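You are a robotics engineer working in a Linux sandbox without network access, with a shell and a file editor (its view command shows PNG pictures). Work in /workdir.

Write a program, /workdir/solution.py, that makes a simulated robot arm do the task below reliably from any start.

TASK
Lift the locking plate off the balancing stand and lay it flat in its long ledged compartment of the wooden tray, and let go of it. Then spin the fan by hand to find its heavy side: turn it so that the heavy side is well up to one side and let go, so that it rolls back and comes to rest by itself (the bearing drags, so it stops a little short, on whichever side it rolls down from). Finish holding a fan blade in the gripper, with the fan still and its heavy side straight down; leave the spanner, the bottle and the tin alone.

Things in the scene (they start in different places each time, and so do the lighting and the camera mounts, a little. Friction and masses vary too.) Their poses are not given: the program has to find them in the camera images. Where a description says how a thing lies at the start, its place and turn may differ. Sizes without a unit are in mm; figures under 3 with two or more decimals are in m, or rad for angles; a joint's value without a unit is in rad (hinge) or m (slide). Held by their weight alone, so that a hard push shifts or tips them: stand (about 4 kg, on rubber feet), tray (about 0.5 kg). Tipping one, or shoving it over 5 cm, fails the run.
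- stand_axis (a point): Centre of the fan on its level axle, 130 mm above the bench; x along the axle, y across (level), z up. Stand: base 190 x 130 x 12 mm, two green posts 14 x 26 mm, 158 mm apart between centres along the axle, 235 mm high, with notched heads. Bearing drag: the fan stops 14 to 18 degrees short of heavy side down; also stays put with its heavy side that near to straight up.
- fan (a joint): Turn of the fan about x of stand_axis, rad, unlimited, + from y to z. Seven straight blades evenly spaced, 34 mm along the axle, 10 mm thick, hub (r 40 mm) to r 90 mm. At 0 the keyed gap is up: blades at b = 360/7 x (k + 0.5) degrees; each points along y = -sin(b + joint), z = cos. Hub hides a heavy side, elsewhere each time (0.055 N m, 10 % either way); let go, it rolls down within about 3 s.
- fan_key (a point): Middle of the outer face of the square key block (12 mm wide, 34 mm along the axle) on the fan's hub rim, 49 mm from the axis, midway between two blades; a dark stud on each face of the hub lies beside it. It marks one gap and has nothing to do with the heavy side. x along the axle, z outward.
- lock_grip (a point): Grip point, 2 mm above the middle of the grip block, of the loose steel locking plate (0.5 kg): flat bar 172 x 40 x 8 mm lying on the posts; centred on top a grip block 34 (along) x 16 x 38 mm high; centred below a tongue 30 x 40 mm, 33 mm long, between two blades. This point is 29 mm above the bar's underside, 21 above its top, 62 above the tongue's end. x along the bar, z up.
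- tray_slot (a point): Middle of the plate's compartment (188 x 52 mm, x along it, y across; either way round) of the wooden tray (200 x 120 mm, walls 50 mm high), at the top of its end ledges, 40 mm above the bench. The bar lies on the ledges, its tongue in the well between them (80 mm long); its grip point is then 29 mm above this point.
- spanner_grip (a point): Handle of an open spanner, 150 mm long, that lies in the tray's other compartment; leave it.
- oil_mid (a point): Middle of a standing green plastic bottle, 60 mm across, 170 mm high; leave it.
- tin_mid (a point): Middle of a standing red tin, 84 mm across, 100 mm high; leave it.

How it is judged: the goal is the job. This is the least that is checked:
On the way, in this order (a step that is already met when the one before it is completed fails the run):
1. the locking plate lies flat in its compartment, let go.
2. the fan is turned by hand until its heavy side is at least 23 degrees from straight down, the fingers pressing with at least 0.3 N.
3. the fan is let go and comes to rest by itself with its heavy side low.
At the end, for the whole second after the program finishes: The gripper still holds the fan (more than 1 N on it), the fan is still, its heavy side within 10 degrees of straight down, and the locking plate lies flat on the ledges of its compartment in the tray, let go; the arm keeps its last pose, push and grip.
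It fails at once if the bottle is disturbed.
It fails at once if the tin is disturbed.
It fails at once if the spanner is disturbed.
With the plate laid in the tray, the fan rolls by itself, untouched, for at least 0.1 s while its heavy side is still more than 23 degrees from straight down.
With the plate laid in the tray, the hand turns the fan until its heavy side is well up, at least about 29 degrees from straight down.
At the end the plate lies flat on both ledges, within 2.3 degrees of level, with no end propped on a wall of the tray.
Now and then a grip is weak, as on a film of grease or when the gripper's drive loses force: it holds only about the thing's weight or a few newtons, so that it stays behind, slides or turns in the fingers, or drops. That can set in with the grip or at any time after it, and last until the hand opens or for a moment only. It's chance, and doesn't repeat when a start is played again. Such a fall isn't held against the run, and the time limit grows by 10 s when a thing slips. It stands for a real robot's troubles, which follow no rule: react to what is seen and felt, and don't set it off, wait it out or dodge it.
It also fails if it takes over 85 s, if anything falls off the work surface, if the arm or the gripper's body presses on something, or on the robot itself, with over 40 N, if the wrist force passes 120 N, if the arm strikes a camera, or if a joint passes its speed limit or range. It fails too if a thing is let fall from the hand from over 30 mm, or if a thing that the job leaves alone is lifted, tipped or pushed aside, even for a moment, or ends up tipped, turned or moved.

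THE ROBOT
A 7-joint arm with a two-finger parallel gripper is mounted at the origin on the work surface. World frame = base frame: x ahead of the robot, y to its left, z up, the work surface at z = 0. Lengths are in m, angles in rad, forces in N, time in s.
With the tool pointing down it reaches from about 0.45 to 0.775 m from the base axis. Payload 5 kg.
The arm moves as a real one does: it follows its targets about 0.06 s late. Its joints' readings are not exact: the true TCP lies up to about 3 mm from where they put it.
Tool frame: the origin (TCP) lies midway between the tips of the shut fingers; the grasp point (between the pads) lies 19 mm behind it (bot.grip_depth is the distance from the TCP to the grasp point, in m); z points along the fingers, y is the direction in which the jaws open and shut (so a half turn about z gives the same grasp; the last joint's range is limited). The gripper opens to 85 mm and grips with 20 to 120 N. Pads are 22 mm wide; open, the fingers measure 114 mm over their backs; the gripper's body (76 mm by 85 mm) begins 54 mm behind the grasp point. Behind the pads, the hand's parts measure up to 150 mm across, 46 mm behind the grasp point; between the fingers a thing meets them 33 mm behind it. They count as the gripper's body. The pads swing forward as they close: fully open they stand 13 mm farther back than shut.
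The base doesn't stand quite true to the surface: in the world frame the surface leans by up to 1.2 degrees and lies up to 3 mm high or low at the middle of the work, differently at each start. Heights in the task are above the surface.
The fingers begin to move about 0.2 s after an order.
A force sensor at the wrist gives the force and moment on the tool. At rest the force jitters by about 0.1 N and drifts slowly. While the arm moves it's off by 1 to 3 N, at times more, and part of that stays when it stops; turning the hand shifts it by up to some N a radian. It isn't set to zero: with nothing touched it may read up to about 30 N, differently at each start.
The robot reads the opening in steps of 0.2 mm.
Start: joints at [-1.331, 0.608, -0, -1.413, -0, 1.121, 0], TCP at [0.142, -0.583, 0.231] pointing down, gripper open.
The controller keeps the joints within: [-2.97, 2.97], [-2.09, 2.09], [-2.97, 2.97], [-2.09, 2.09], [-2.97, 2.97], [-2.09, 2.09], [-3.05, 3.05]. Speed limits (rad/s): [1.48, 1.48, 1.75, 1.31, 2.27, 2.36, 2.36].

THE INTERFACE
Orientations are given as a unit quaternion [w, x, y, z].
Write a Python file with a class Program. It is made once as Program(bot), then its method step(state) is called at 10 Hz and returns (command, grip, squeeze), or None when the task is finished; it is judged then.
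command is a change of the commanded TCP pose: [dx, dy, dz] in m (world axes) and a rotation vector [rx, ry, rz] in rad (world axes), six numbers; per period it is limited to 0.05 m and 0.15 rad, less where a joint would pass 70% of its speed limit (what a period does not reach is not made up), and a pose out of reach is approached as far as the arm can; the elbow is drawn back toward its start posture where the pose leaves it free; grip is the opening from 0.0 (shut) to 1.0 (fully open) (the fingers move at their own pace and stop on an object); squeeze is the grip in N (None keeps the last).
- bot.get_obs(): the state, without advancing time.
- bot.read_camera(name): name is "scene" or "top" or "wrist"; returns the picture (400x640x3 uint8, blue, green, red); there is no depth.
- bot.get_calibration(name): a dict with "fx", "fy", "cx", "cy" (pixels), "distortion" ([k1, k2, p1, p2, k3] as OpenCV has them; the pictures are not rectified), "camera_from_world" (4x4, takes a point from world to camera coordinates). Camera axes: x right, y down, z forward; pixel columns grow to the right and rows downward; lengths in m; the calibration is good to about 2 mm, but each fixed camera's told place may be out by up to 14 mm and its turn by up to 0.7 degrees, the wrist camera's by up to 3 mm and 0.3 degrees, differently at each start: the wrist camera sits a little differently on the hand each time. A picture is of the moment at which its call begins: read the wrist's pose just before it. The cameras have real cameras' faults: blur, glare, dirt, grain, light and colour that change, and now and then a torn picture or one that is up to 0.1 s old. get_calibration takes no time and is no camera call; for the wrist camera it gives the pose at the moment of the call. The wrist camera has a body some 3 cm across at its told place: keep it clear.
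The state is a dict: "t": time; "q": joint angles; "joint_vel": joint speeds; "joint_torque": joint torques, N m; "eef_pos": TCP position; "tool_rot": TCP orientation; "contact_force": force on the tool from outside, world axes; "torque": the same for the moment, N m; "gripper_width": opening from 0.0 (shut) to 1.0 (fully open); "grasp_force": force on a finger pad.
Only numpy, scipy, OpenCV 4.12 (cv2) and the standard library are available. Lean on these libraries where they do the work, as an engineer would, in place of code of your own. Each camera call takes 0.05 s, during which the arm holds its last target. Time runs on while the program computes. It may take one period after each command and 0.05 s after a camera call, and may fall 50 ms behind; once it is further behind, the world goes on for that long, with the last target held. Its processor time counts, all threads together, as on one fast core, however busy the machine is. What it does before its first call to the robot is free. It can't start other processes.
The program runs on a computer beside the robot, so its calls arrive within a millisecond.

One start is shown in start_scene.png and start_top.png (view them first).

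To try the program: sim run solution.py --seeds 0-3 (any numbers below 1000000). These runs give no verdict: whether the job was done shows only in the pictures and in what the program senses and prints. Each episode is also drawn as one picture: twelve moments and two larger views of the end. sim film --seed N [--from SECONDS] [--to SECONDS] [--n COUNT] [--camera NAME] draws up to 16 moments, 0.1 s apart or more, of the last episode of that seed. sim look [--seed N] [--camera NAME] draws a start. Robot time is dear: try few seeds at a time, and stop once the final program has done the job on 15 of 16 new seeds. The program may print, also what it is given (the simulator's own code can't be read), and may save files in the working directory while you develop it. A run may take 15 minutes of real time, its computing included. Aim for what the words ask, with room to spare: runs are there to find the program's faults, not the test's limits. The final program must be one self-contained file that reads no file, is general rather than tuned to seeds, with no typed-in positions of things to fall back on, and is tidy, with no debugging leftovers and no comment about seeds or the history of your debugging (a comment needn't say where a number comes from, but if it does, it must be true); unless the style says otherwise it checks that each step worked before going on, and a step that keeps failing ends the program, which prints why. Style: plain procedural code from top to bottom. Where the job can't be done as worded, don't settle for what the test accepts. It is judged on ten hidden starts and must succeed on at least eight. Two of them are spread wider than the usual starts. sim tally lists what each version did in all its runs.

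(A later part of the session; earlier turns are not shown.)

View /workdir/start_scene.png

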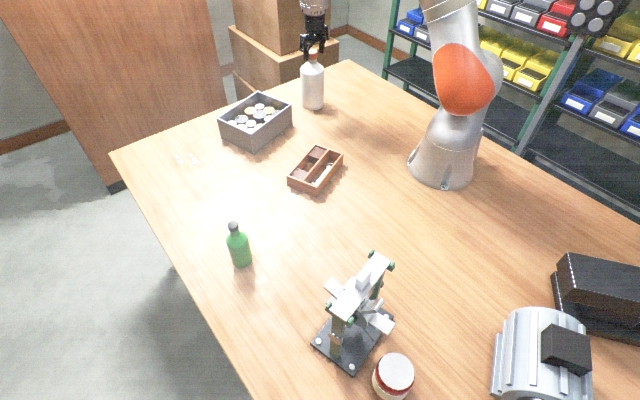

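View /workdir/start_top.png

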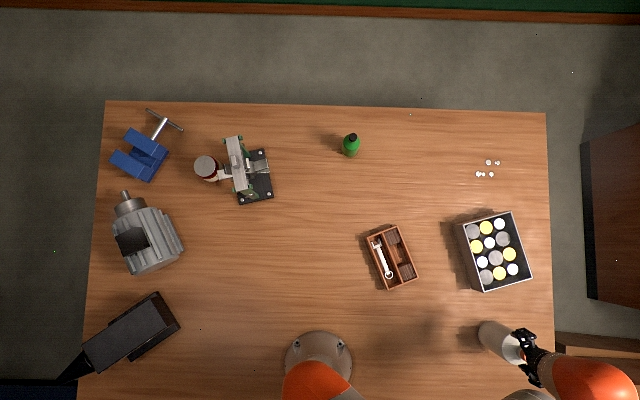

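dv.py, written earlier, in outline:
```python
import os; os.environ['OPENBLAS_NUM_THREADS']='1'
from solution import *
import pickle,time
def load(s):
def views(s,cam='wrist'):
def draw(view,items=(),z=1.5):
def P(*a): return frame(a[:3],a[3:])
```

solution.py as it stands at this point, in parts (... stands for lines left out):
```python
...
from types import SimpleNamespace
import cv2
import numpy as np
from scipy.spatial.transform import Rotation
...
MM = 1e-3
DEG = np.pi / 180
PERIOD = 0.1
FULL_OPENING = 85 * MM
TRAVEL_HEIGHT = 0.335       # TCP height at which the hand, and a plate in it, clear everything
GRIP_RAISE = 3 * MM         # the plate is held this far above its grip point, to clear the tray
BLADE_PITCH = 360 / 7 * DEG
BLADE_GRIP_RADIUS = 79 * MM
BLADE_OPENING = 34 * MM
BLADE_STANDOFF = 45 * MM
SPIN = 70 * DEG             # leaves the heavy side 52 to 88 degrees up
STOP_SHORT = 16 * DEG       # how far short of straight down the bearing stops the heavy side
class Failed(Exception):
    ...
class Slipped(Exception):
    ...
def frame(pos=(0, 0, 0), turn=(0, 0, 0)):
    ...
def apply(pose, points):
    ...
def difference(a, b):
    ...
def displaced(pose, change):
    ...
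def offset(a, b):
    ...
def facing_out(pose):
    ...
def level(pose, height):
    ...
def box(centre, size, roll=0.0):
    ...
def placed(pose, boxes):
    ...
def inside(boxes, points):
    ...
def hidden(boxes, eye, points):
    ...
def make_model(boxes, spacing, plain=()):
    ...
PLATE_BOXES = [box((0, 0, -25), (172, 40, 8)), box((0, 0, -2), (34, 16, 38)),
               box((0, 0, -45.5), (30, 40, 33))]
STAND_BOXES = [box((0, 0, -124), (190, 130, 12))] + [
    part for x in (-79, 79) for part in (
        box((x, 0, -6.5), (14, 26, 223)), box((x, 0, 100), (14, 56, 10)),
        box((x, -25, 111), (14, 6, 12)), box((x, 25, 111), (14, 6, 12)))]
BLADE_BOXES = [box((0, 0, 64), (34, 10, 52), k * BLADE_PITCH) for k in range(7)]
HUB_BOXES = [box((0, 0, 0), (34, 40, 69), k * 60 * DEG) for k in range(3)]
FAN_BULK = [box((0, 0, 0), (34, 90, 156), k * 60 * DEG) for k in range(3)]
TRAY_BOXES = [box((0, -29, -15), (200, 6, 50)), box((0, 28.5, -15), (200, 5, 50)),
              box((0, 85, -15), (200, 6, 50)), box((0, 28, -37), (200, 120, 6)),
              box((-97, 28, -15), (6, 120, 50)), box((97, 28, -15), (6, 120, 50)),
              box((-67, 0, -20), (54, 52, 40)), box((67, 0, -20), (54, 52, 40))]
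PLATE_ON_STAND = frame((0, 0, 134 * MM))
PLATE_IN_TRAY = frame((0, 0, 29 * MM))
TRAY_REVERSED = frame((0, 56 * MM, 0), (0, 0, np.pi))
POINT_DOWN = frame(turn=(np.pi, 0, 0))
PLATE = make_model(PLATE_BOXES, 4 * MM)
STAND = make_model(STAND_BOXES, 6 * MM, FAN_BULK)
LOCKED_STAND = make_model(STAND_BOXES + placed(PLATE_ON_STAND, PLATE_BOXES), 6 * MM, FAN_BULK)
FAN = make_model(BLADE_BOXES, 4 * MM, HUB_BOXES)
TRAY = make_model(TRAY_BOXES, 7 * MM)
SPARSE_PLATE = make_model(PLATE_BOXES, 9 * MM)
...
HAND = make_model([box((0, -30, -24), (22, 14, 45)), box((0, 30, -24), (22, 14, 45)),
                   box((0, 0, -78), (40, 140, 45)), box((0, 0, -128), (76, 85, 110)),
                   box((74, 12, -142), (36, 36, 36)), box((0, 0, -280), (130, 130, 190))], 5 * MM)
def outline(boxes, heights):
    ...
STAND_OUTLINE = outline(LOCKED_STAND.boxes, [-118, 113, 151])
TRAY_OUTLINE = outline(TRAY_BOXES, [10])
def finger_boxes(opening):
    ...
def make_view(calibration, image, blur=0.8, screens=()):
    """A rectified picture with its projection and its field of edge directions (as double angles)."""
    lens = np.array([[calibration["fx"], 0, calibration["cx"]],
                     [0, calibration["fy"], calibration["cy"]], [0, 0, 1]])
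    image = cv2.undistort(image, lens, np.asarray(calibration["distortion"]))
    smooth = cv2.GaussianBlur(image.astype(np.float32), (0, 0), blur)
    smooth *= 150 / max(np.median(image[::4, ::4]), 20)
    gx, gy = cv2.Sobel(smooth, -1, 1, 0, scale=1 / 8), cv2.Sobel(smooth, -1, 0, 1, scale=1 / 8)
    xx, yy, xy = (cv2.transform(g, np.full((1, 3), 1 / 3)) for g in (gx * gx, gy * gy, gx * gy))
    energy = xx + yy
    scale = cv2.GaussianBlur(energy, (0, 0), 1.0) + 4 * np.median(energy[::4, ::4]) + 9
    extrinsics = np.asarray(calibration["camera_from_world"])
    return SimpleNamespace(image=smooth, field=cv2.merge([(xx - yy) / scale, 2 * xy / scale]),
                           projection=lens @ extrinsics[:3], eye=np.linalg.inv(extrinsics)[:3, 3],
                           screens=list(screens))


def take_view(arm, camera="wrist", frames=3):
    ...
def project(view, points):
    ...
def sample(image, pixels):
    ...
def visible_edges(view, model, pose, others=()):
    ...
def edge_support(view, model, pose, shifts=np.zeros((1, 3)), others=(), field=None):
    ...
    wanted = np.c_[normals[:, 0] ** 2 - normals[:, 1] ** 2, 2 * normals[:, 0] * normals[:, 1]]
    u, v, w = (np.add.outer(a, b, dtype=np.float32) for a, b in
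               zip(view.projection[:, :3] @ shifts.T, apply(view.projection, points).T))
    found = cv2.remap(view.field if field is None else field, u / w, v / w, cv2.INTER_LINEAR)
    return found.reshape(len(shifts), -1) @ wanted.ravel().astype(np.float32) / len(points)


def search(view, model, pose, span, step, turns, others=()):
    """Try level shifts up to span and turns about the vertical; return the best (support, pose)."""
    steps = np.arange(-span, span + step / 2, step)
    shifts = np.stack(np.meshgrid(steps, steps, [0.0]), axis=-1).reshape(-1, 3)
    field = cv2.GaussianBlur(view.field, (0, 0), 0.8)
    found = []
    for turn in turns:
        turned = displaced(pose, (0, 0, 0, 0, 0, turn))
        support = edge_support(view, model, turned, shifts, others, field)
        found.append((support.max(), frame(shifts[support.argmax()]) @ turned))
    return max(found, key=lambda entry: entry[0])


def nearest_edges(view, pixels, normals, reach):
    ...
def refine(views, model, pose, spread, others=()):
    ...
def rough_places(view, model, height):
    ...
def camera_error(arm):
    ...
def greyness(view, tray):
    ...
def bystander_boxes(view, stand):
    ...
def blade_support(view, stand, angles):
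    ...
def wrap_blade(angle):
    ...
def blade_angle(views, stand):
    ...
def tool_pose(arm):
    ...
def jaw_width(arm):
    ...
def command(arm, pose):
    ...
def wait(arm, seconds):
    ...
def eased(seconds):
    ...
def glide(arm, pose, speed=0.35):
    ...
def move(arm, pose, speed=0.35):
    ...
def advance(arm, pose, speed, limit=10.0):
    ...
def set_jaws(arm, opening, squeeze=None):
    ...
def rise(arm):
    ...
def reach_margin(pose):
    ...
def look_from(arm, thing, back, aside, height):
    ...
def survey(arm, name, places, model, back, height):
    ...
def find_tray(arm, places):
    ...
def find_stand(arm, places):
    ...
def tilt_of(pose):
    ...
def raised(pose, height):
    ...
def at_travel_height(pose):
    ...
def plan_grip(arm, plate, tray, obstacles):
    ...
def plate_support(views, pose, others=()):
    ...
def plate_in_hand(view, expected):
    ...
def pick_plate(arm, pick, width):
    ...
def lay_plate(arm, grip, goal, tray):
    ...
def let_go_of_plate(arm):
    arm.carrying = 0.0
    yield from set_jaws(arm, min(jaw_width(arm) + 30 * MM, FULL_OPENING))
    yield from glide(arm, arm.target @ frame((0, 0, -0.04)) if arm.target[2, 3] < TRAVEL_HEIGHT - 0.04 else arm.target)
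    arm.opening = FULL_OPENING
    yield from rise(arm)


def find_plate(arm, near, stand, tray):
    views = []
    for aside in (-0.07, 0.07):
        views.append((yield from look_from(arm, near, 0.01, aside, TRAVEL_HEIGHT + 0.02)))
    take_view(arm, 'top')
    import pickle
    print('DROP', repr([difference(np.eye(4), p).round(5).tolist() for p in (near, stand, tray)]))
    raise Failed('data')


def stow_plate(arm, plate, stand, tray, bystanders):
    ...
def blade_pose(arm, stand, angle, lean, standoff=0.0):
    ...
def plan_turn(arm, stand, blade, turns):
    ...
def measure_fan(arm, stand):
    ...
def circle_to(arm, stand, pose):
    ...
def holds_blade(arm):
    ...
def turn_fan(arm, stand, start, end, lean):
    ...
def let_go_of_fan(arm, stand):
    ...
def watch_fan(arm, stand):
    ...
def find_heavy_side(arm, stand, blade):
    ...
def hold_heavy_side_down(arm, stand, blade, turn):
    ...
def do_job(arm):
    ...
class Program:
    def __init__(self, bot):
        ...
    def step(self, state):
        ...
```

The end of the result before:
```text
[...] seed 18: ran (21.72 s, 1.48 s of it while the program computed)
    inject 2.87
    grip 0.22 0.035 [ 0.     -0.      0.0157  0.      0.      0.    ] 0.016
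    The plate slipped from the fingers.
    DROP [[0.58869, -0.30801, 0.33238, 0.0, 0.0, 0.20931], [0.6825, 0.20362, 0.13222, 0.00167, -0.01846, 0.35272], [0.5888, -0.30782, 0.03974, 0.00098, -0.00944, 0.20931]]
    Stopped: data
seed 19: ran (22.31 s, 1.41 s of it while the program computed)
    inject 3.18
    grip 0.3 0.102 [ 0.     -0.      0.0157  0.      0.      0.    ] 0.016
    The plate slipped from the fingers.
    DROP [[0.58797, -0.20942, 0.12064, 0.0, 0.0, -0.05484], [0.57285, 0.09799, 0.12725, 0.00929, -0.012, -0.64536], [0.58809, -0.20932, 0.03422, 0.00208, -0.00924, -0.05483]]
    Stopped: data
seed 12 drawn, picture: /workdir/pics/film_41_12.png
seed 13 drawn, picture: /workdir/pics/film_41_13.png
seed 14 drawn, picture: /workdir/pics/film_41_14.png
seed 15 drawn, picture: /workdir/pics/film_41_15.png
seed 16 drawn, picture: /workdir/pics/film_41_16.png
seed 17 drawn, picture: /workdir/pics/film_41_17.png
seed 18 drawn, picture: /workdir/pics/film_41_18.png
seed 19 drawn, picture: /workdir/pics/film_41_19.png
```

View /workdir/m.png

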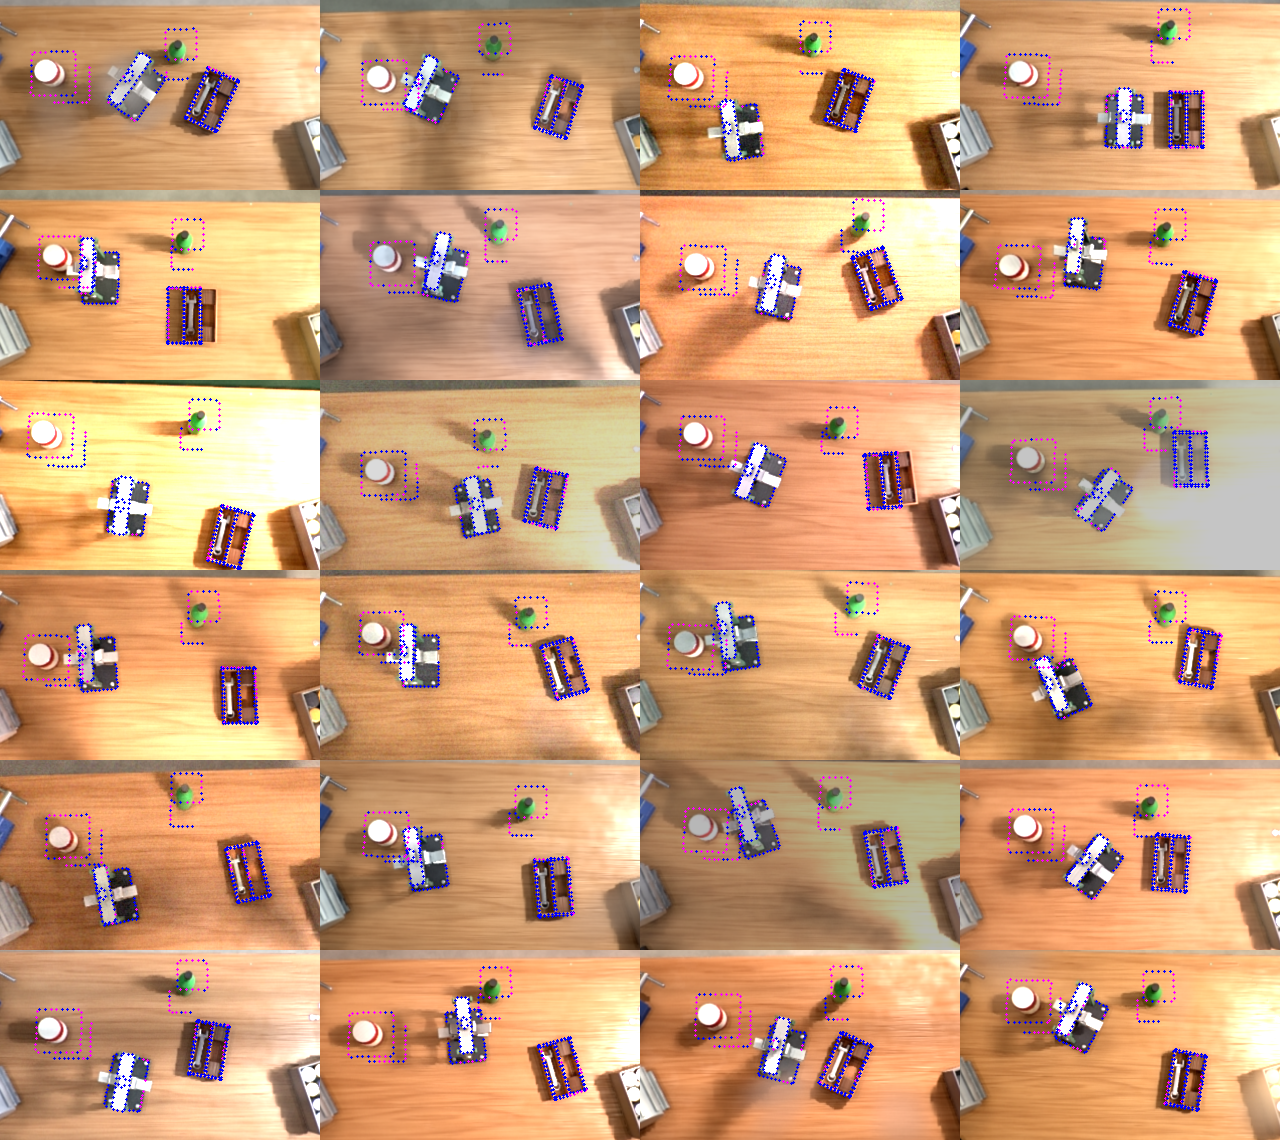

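```bash
cd /workdir; mkdir -p drop; for s in 12 13 14 15 16 17 18 19; do cp d/run_s$s.pkl d/run_sD$s.pkl; done; python3 - <<'E'
from dv import *
ims=[]
for s in range(12,20):
    V=views(s);ims+=[draw(V[-2],z=.75),draw(V[-1],z=.75)]
tile(ims,4)
E
```

View /workdir/m.png

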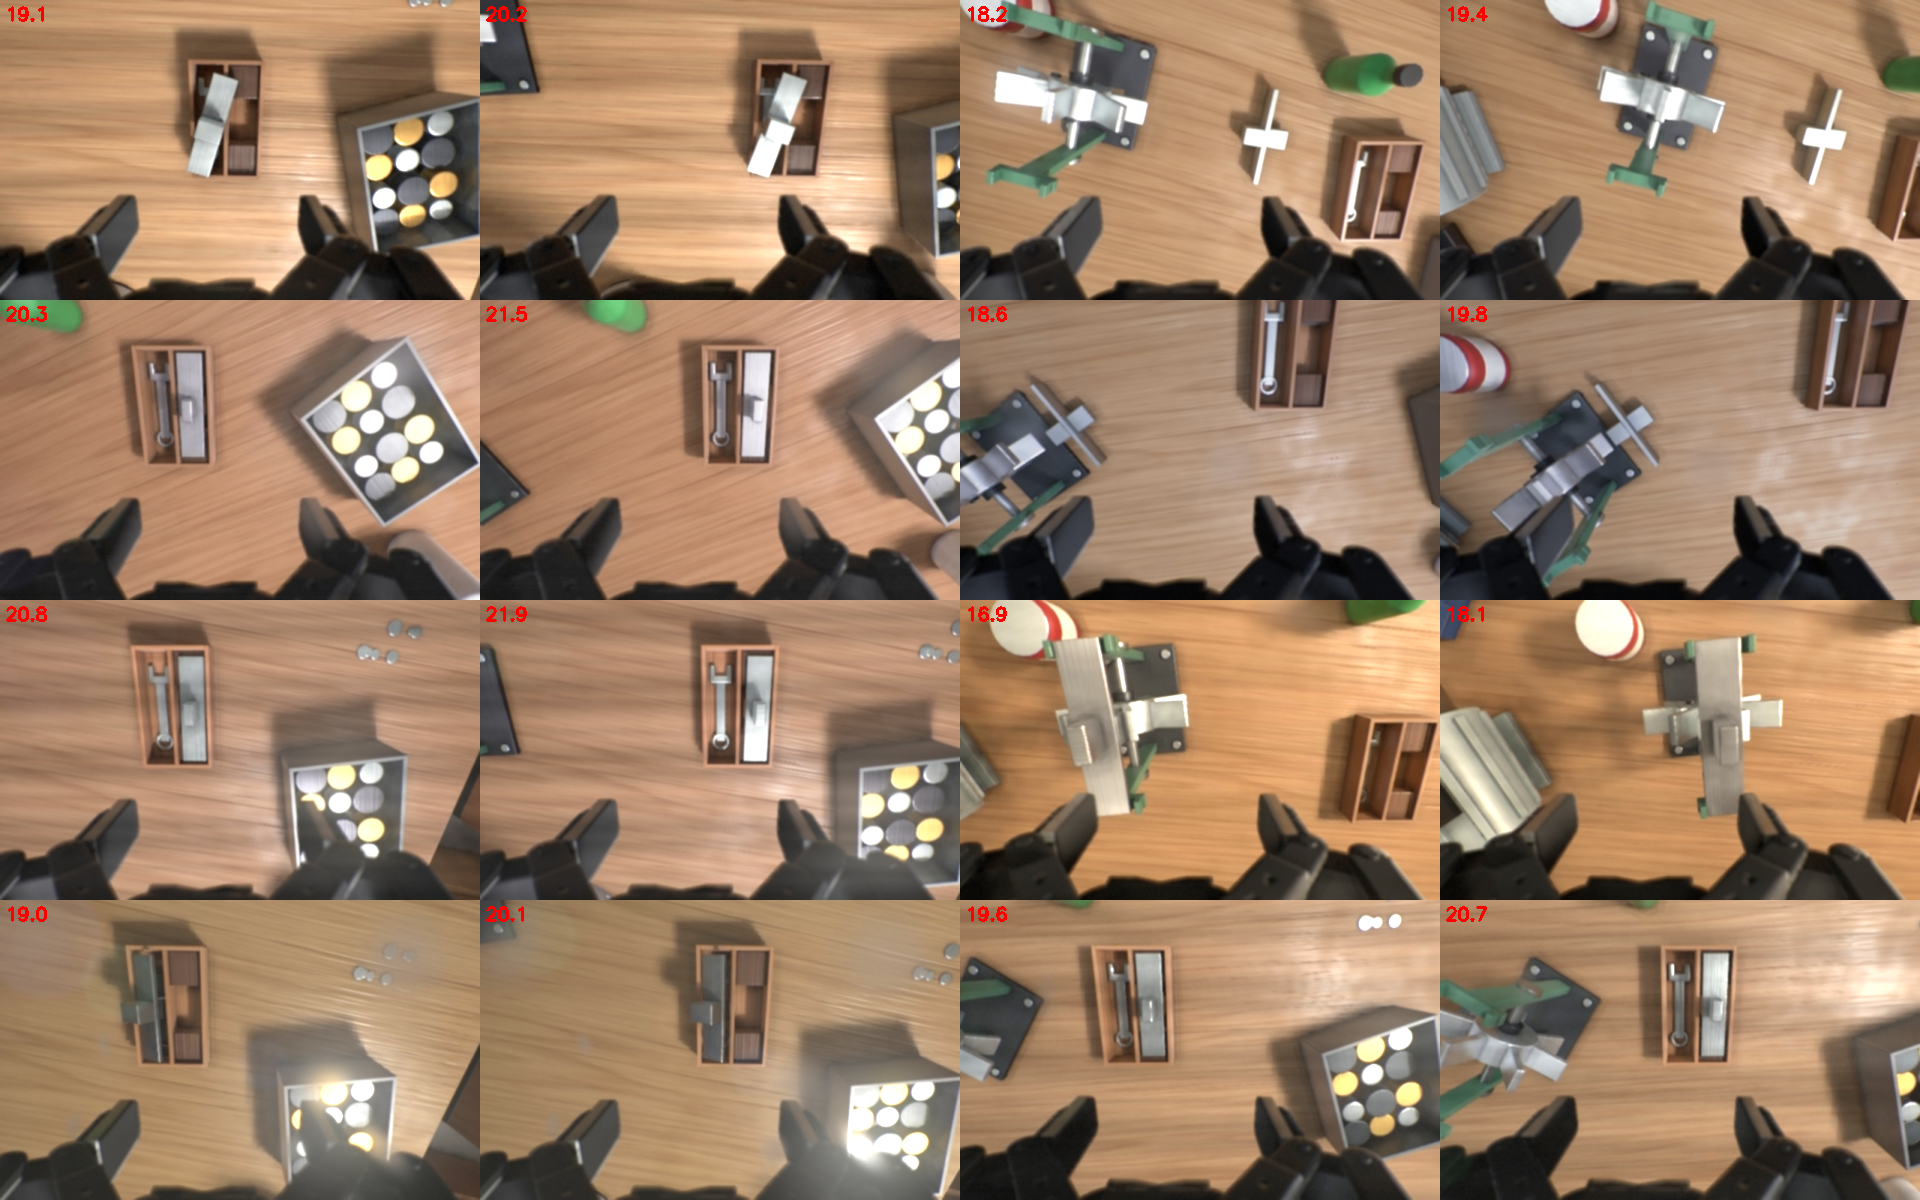

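```bash
cd /workdir; python3 - <<'E'
s=open('solution.py').read()
def rep(a,b):
    global s
    assert s.count(a)==1,a
    s=s.replace(a,b)
rep('''def find_plate(''','''def steel_only(view, stand):
    """A copy of the view that keeps only the edges of grey things other than the stand and the fan."""
    blueness = view.image[..., 0] / (view.image[..., 2] + 1)
    wood = np.median(blueness[:260:4, ::4])
    grey = np.clip((blueness - wood) / max(0.6 * (1 - wood), 0.05), 0, 1).astype(np.float32)
    keep = cv2.dilate(grey, np.ones((5, 5)))
    corners = np.array([(x, y, z) for x in (-1, 1) for y in (-1, 1) for z in (-1, 1)])
    for at, half in [*placed(stand, STAND.boxes), *view.screens]:
        cv2.fillConvexPoly(keep, cv2.convexHull(project(view, apply(at, corners * half)).astype(np.int32)), 0.3)
    return SimpleNamespace(**{**vars(view), "field": view.field * keep[..., None]})


def fallen_plate(views, near, stand, bench):
    """Search two views for the plate lying any way up near a place; return (support, pose)."""
    views = [steel_only(view, stand) for view in views]
    bar = frame((0, 0, -25 * MM))
    guesses = []
    for view in views:
        for roll, height in ((0, 0.045), (90, 0.025), (-90, 0.025), (45, 0.045), (-45, 0.045)):
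            start = frame((*near[:2, 3], bench + height), (roll * DEG, 0, 0)) @ np.linalg.inv(bar)
            support, pose = search(view, SPARSE_PLATE, start, 0.18, 5 * MM, np.arange(-90, 90, 6) * DEG, blur=1.5)
            guesses.append((support, level(pose @ bar, bench + 0.035)))
    places = []
    for _, place in sorted(guesses, key=lambda entry: -entry[0]):
        if all(np.linalg.norm(offset(place, other) * (20, 40, 0, 0, 0, 5)) > 1 for other in places):
            places.append(place)
    fields = [cv2.GaussianBlur(view.field, (0, 0), 1.2) for view in views]
    steps = np.meshgrid(np.arange(-24, 25, 4), np.arange(-18, 19, 3), np.arange(-21, 50, 7))
    found = []
    for place in places[:3]:
        shifts = np.stack(steps, axis=-1).reshape(-1, 3) * MM @ place[:3, :3].T
        for roll in np.arange(-157.5, 181, 22.5) * DEG:
            for pitch in np.array([-22, -11, 0, 11, 22]) * DEG:
                pose = place @ frame(turn=(0, pitch, 0)) @ frame(turn=(roll, 0, 0)) @ np.linalg.inv(bar)
                support = sum(edge_support(view, SPARSE_PLATE, pose, shifts, field=field)
                              for view, field in zip(views, fields))
                found.append((support.max(), frame(shifts[support.argmax()]) @ pose))
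    best = sorted(found, key=lambda entry: -entry[0])[:14]
    poses = [refine(views, PLATE, pose, (10, 10, 10, 15, 10, 10))[0] for _, pose in best]
    for b, p in zip(best, poses): DBG.append((b[0], plate_support(views, p), p))
    return max(((plate_support(views, pose), pose) for pose in poses), key=lambda entry: entry[0])

DBG=[]
def find_plate(''')
rep("turns, others=()):\n    \"\"\"Try","turns, blur=0.8):\n    \"\"\"Try")
rep("(0, 0), 0.8)\n    found = []","(0, 0), blur)\n    found = []")
rep("turned, shifts, others, field)","turned, shifts, field=field)")
open('solution.py','w').write(s)
E
cat > t3.py <<'E'
from dv import *
import re,solution
txt=open('drops.txt').read()
ims=[]
for s,d in zip(range(12,20),re.findall(r'DROP (.*)',txt)):
    near,S,T=[P(*x) for x in eval(d)];V=views(f'D{s}')[-2:]
    t=time.process_time();DBG.clear()
    q,p=fallen_plate(V,near,S,T[2,3]-.04)
    print(s,round(time.process_time()-t,2),round(q,2),p[:3,3],np.degrees(Rotation.from_matrix(p[:3,:3]).as_euler('xyz')).round(0),refine(V,PLATE,p,[1]*6)[1])
    print('    ',[(round(float(a),2),round(float(b),2),int(np.degrees(Rotation.from_matrix(c[:3,:3]).as_euler('xyz'))[0])) for a,b,c in DBG])
    for nm,h,o in(('slot',T@PLATE_IN_TRAY,placed(T,TRAY_BOXES)),('stand',S@PLATE_ON_STAND,placed(S,STAND_BOXES))):
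        r,a=refine(V,PLATE,h,(8,6,4,3,3,3),o);print('    ',nm,round(a,2),plate_support(V,r,o).round(2),plate_support([steel_only(v,S) for v in V],r,o).round(2),offset(h,r))
    for v in V:
        c=project(v,p[None,:3,3])[0];im=draw(v,[(PLATE,p)],2.5);ims.append(cv2.getRectSubPix(im,(450,450),tuple(map(float,c*2.5))))
tile(ims,4)
E
python3 t3.py
```

View /workdir/m.png

```text
12 2.27 1.1 [ 0.493  -0.2561  0.029 ] [-180.   -1.  -15.] 0.9457142857142857
     [(1.1, 1.1, -179), (1.03, 1.1, -179), (0.91, 0.97, 172), (0.88, 1.1, -179), (0.88, 0.81, -16), (0.83, 0.91, 0), (0.77, 0.69, -179), (0.77, 0.55, 175), (0.73, 0.9, 0), (0.73, 0.52, 3), (0.72, 0.93, 168), (0.72, 0.82, -16), (0.7, 0.54, 0), (0.68, 0.82, -170)]
     slot 0.43 0.4 0.2 [ 0.0068  0.0009  0.0027 -0.0083  0.0185 -0.0511]
     stand 0.0 0.0 0.0 [ 0.  0.  0.  0. -0. -0.]
13 2.86 0.75 [ 0.627  -0.0768  0.0182] [88.  0.  8.] 0.8154205607476636
     [(0.78, 0.58, 70), (0.76, 0.64, 72), (0.72, 0.53, -107), (0.71, 0.5, -108), (0.68, 0.75, 87), (0.67, 0.49, 71), (0.67, 0.54, -105), (0.65, 0.5, 85), (0.65, 0.44, -72), (0.65, 0.43, -93), (0.64, 0.59, -92), (0.63, 0.45, 85), (0.62, 0.35, -67), (0.61, 0.38, 162)]
     slot 0.42 0.2 0.04 [ 0.004   0.0023 -0.001  -0.0109  0.0015  0.0038]
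     stand 0.28 0.09 0.08 [-0.0008 -0.0009 -0.0047  0.0092 -0.0294 -0.0207]
14 2.8 1.17 [ 0.5817 -0.3236  0.0677] [  1.  -2. -23.] 0.9527777777777777
     [(1.58, 1.16, 1), (1.4, 1.05, -175), (1.36, 1.17, 1), (1.31, 1.16, 1), (1.26, 1.05, -175), (1.21, 1.05, -175), (1.12, 0.8, 18), (1.11, 0.75, -21), (1.09, 0.85, -161), (1.09, 0.74, 0), (1.08, 0.83, 18), (1.08, 0.77, -21), (1.06, 0.8, -174), (1.06, 0.75, 162)]
     slot 0.95 1.17 1.16 [ 0.0031  0.0008 -0.0008  0.0125 -0.0166 -0.0111]
     stand 0.0 0.0 0.0 [ 0. -0.  0.  0. -0. -0.]
15 2.36 0.88 [0.5608 0.1172 0.0139] [102.   1.  27.] 0.798941798941799
     [(1.16, 0.88, 101), (1.1, 0.87, 101), (1.09, 0.87, 100), (1.08, 0.6, 113), (1.03, 0.83, 91), (0.99, 0.55, -64), (0.98, 0.82, 91), (0.98, 0.56, -65), (0.97, 0.73, -74), (0.95, 0.82, 91), (0.93, 0.77, -75), (0.91, 0.83, 91), (0.87, 0.69, 74), (0.85, 0.68, -88)]
     slot 0.38 0.31 0.1 [-0.0022  0.0049 -0.0005 -0.0032  0.0037 -0.0004]
     stand 0.23 0.06 0.03 [ 0.0009 -0.0023 -0.0012 -0.0042 -0.0019 -0.0035]
16 2.09 1.05 [ 0.5612 -0.3108  0.0725] [-5.  1. 10.] 0.8742857142857143
     [(1.25, 1.05, -4), (1.23, 1.04, -5), (1.14, 0.92, 175), (1.11, 1.04, -4), (1.06, 0.95, 175), (1.04, 0.77, 176), (1.02, 0.71, 0), (0.99, 0.79, -18), (0.99, 0.63, 176), (0.98, 0.67, 19), (0.97, 0.73, -21), (0.96, 0.64, 0), (0.96, 0.68, -159), (0.95, 0.56, -176)]
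     slot 0.86 1.08 1.07 [-0.0016 -0.0023  0.0001 -0.038   0.0114 -0.009 ]
     stand 0.0 0.0 0.0 [ 0.  0.  0.  0.  0. -0.]
17 2.57 0.2 [0.6768 0.1615 0.069 ] [-4. -7. 12.] 0.3553113553113553
     [(0.31, 0.17, 46), (0.29, 0.16, -137), (0.28, 0.19, -176), (0.27, 0.2, -4), (0.26, 0.15, -175), (0.25, 0.19, -5), (0.25, 0.16, -176), (0.23, 0.16, -27), (0.23, 0.12, 172), (0.23, 0.16, -64), (0.23, 0.13, 175), (0.23, 0.14, 91), (0.22, 0.17, -140), (0.22, 0.14, 21)]
     slot 0.4 0.19 0.02 [ 0.0071  0.0022 -0.0009 -0.0048  0.0014 -0.0003]
     stand 0.73 0.73 0.35 [-0.0006  0.0025 -0.0007  0.0007 -0.0055 -0.0089]
18 2.66 0.61 [ 0.5735 -0.2348  0.0831] [-4.  0. 12.] 0.6506666666666666
     [(0.91, 0.6, 178), (0.91, 0.61, -3), (0.84, 0.6, 179), (0.79, 0.48, 153), (0.79, 0.58, 0), (0.78, 0.54, 179), (0.75, 0.56, 148), (0.75, 0.46, -21), (0.75, 0.52, -162), (0.74, 0.44, 20), (0.73, 0.52, 0), (0.72, 0.34, -3), (0.72, 0.37, -165), (0.71, 0.49, -29)]
     slot 0.48 0.5 0.06 [ 0.0003  0.003   0.0021  0.0176 -0.0004 -0.0158]
     stand 0.0 0.0 0.0 [ 0. -0.  0. -0. -0. -0.]
19 2.92 1.13 [ 0.5903 -0.2101  0.0631] [ 1. -2. -3.] 0.9324324324324325
     [(1.05, 1.13, 0), (1.03, 1.13, 0), (0.99, 1.12, 0), (0.96, 0.67, 2), (0.92, 0.7, -178), (0.91, 0.69, 20), (0.91, 0.53, 1), (0.89, 0.67, -178), (0.89, 1.01, -177), (0.88, 0.76, -176), (0.88, 0.76, 165), (0.88, 0.7, -19), (0.84, 0.6, 174), (0.83, 0.52, 158)]
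     slot 0.93 1.13 1.12 [ 0.0026 -0.0005 -0.0005  0.0101 -0.0157  0.002 ]
     stand 0.29 0.06 0.02 [ 0.0003  0.0005  0.      0.0027  0.0044 -0.0121]
```

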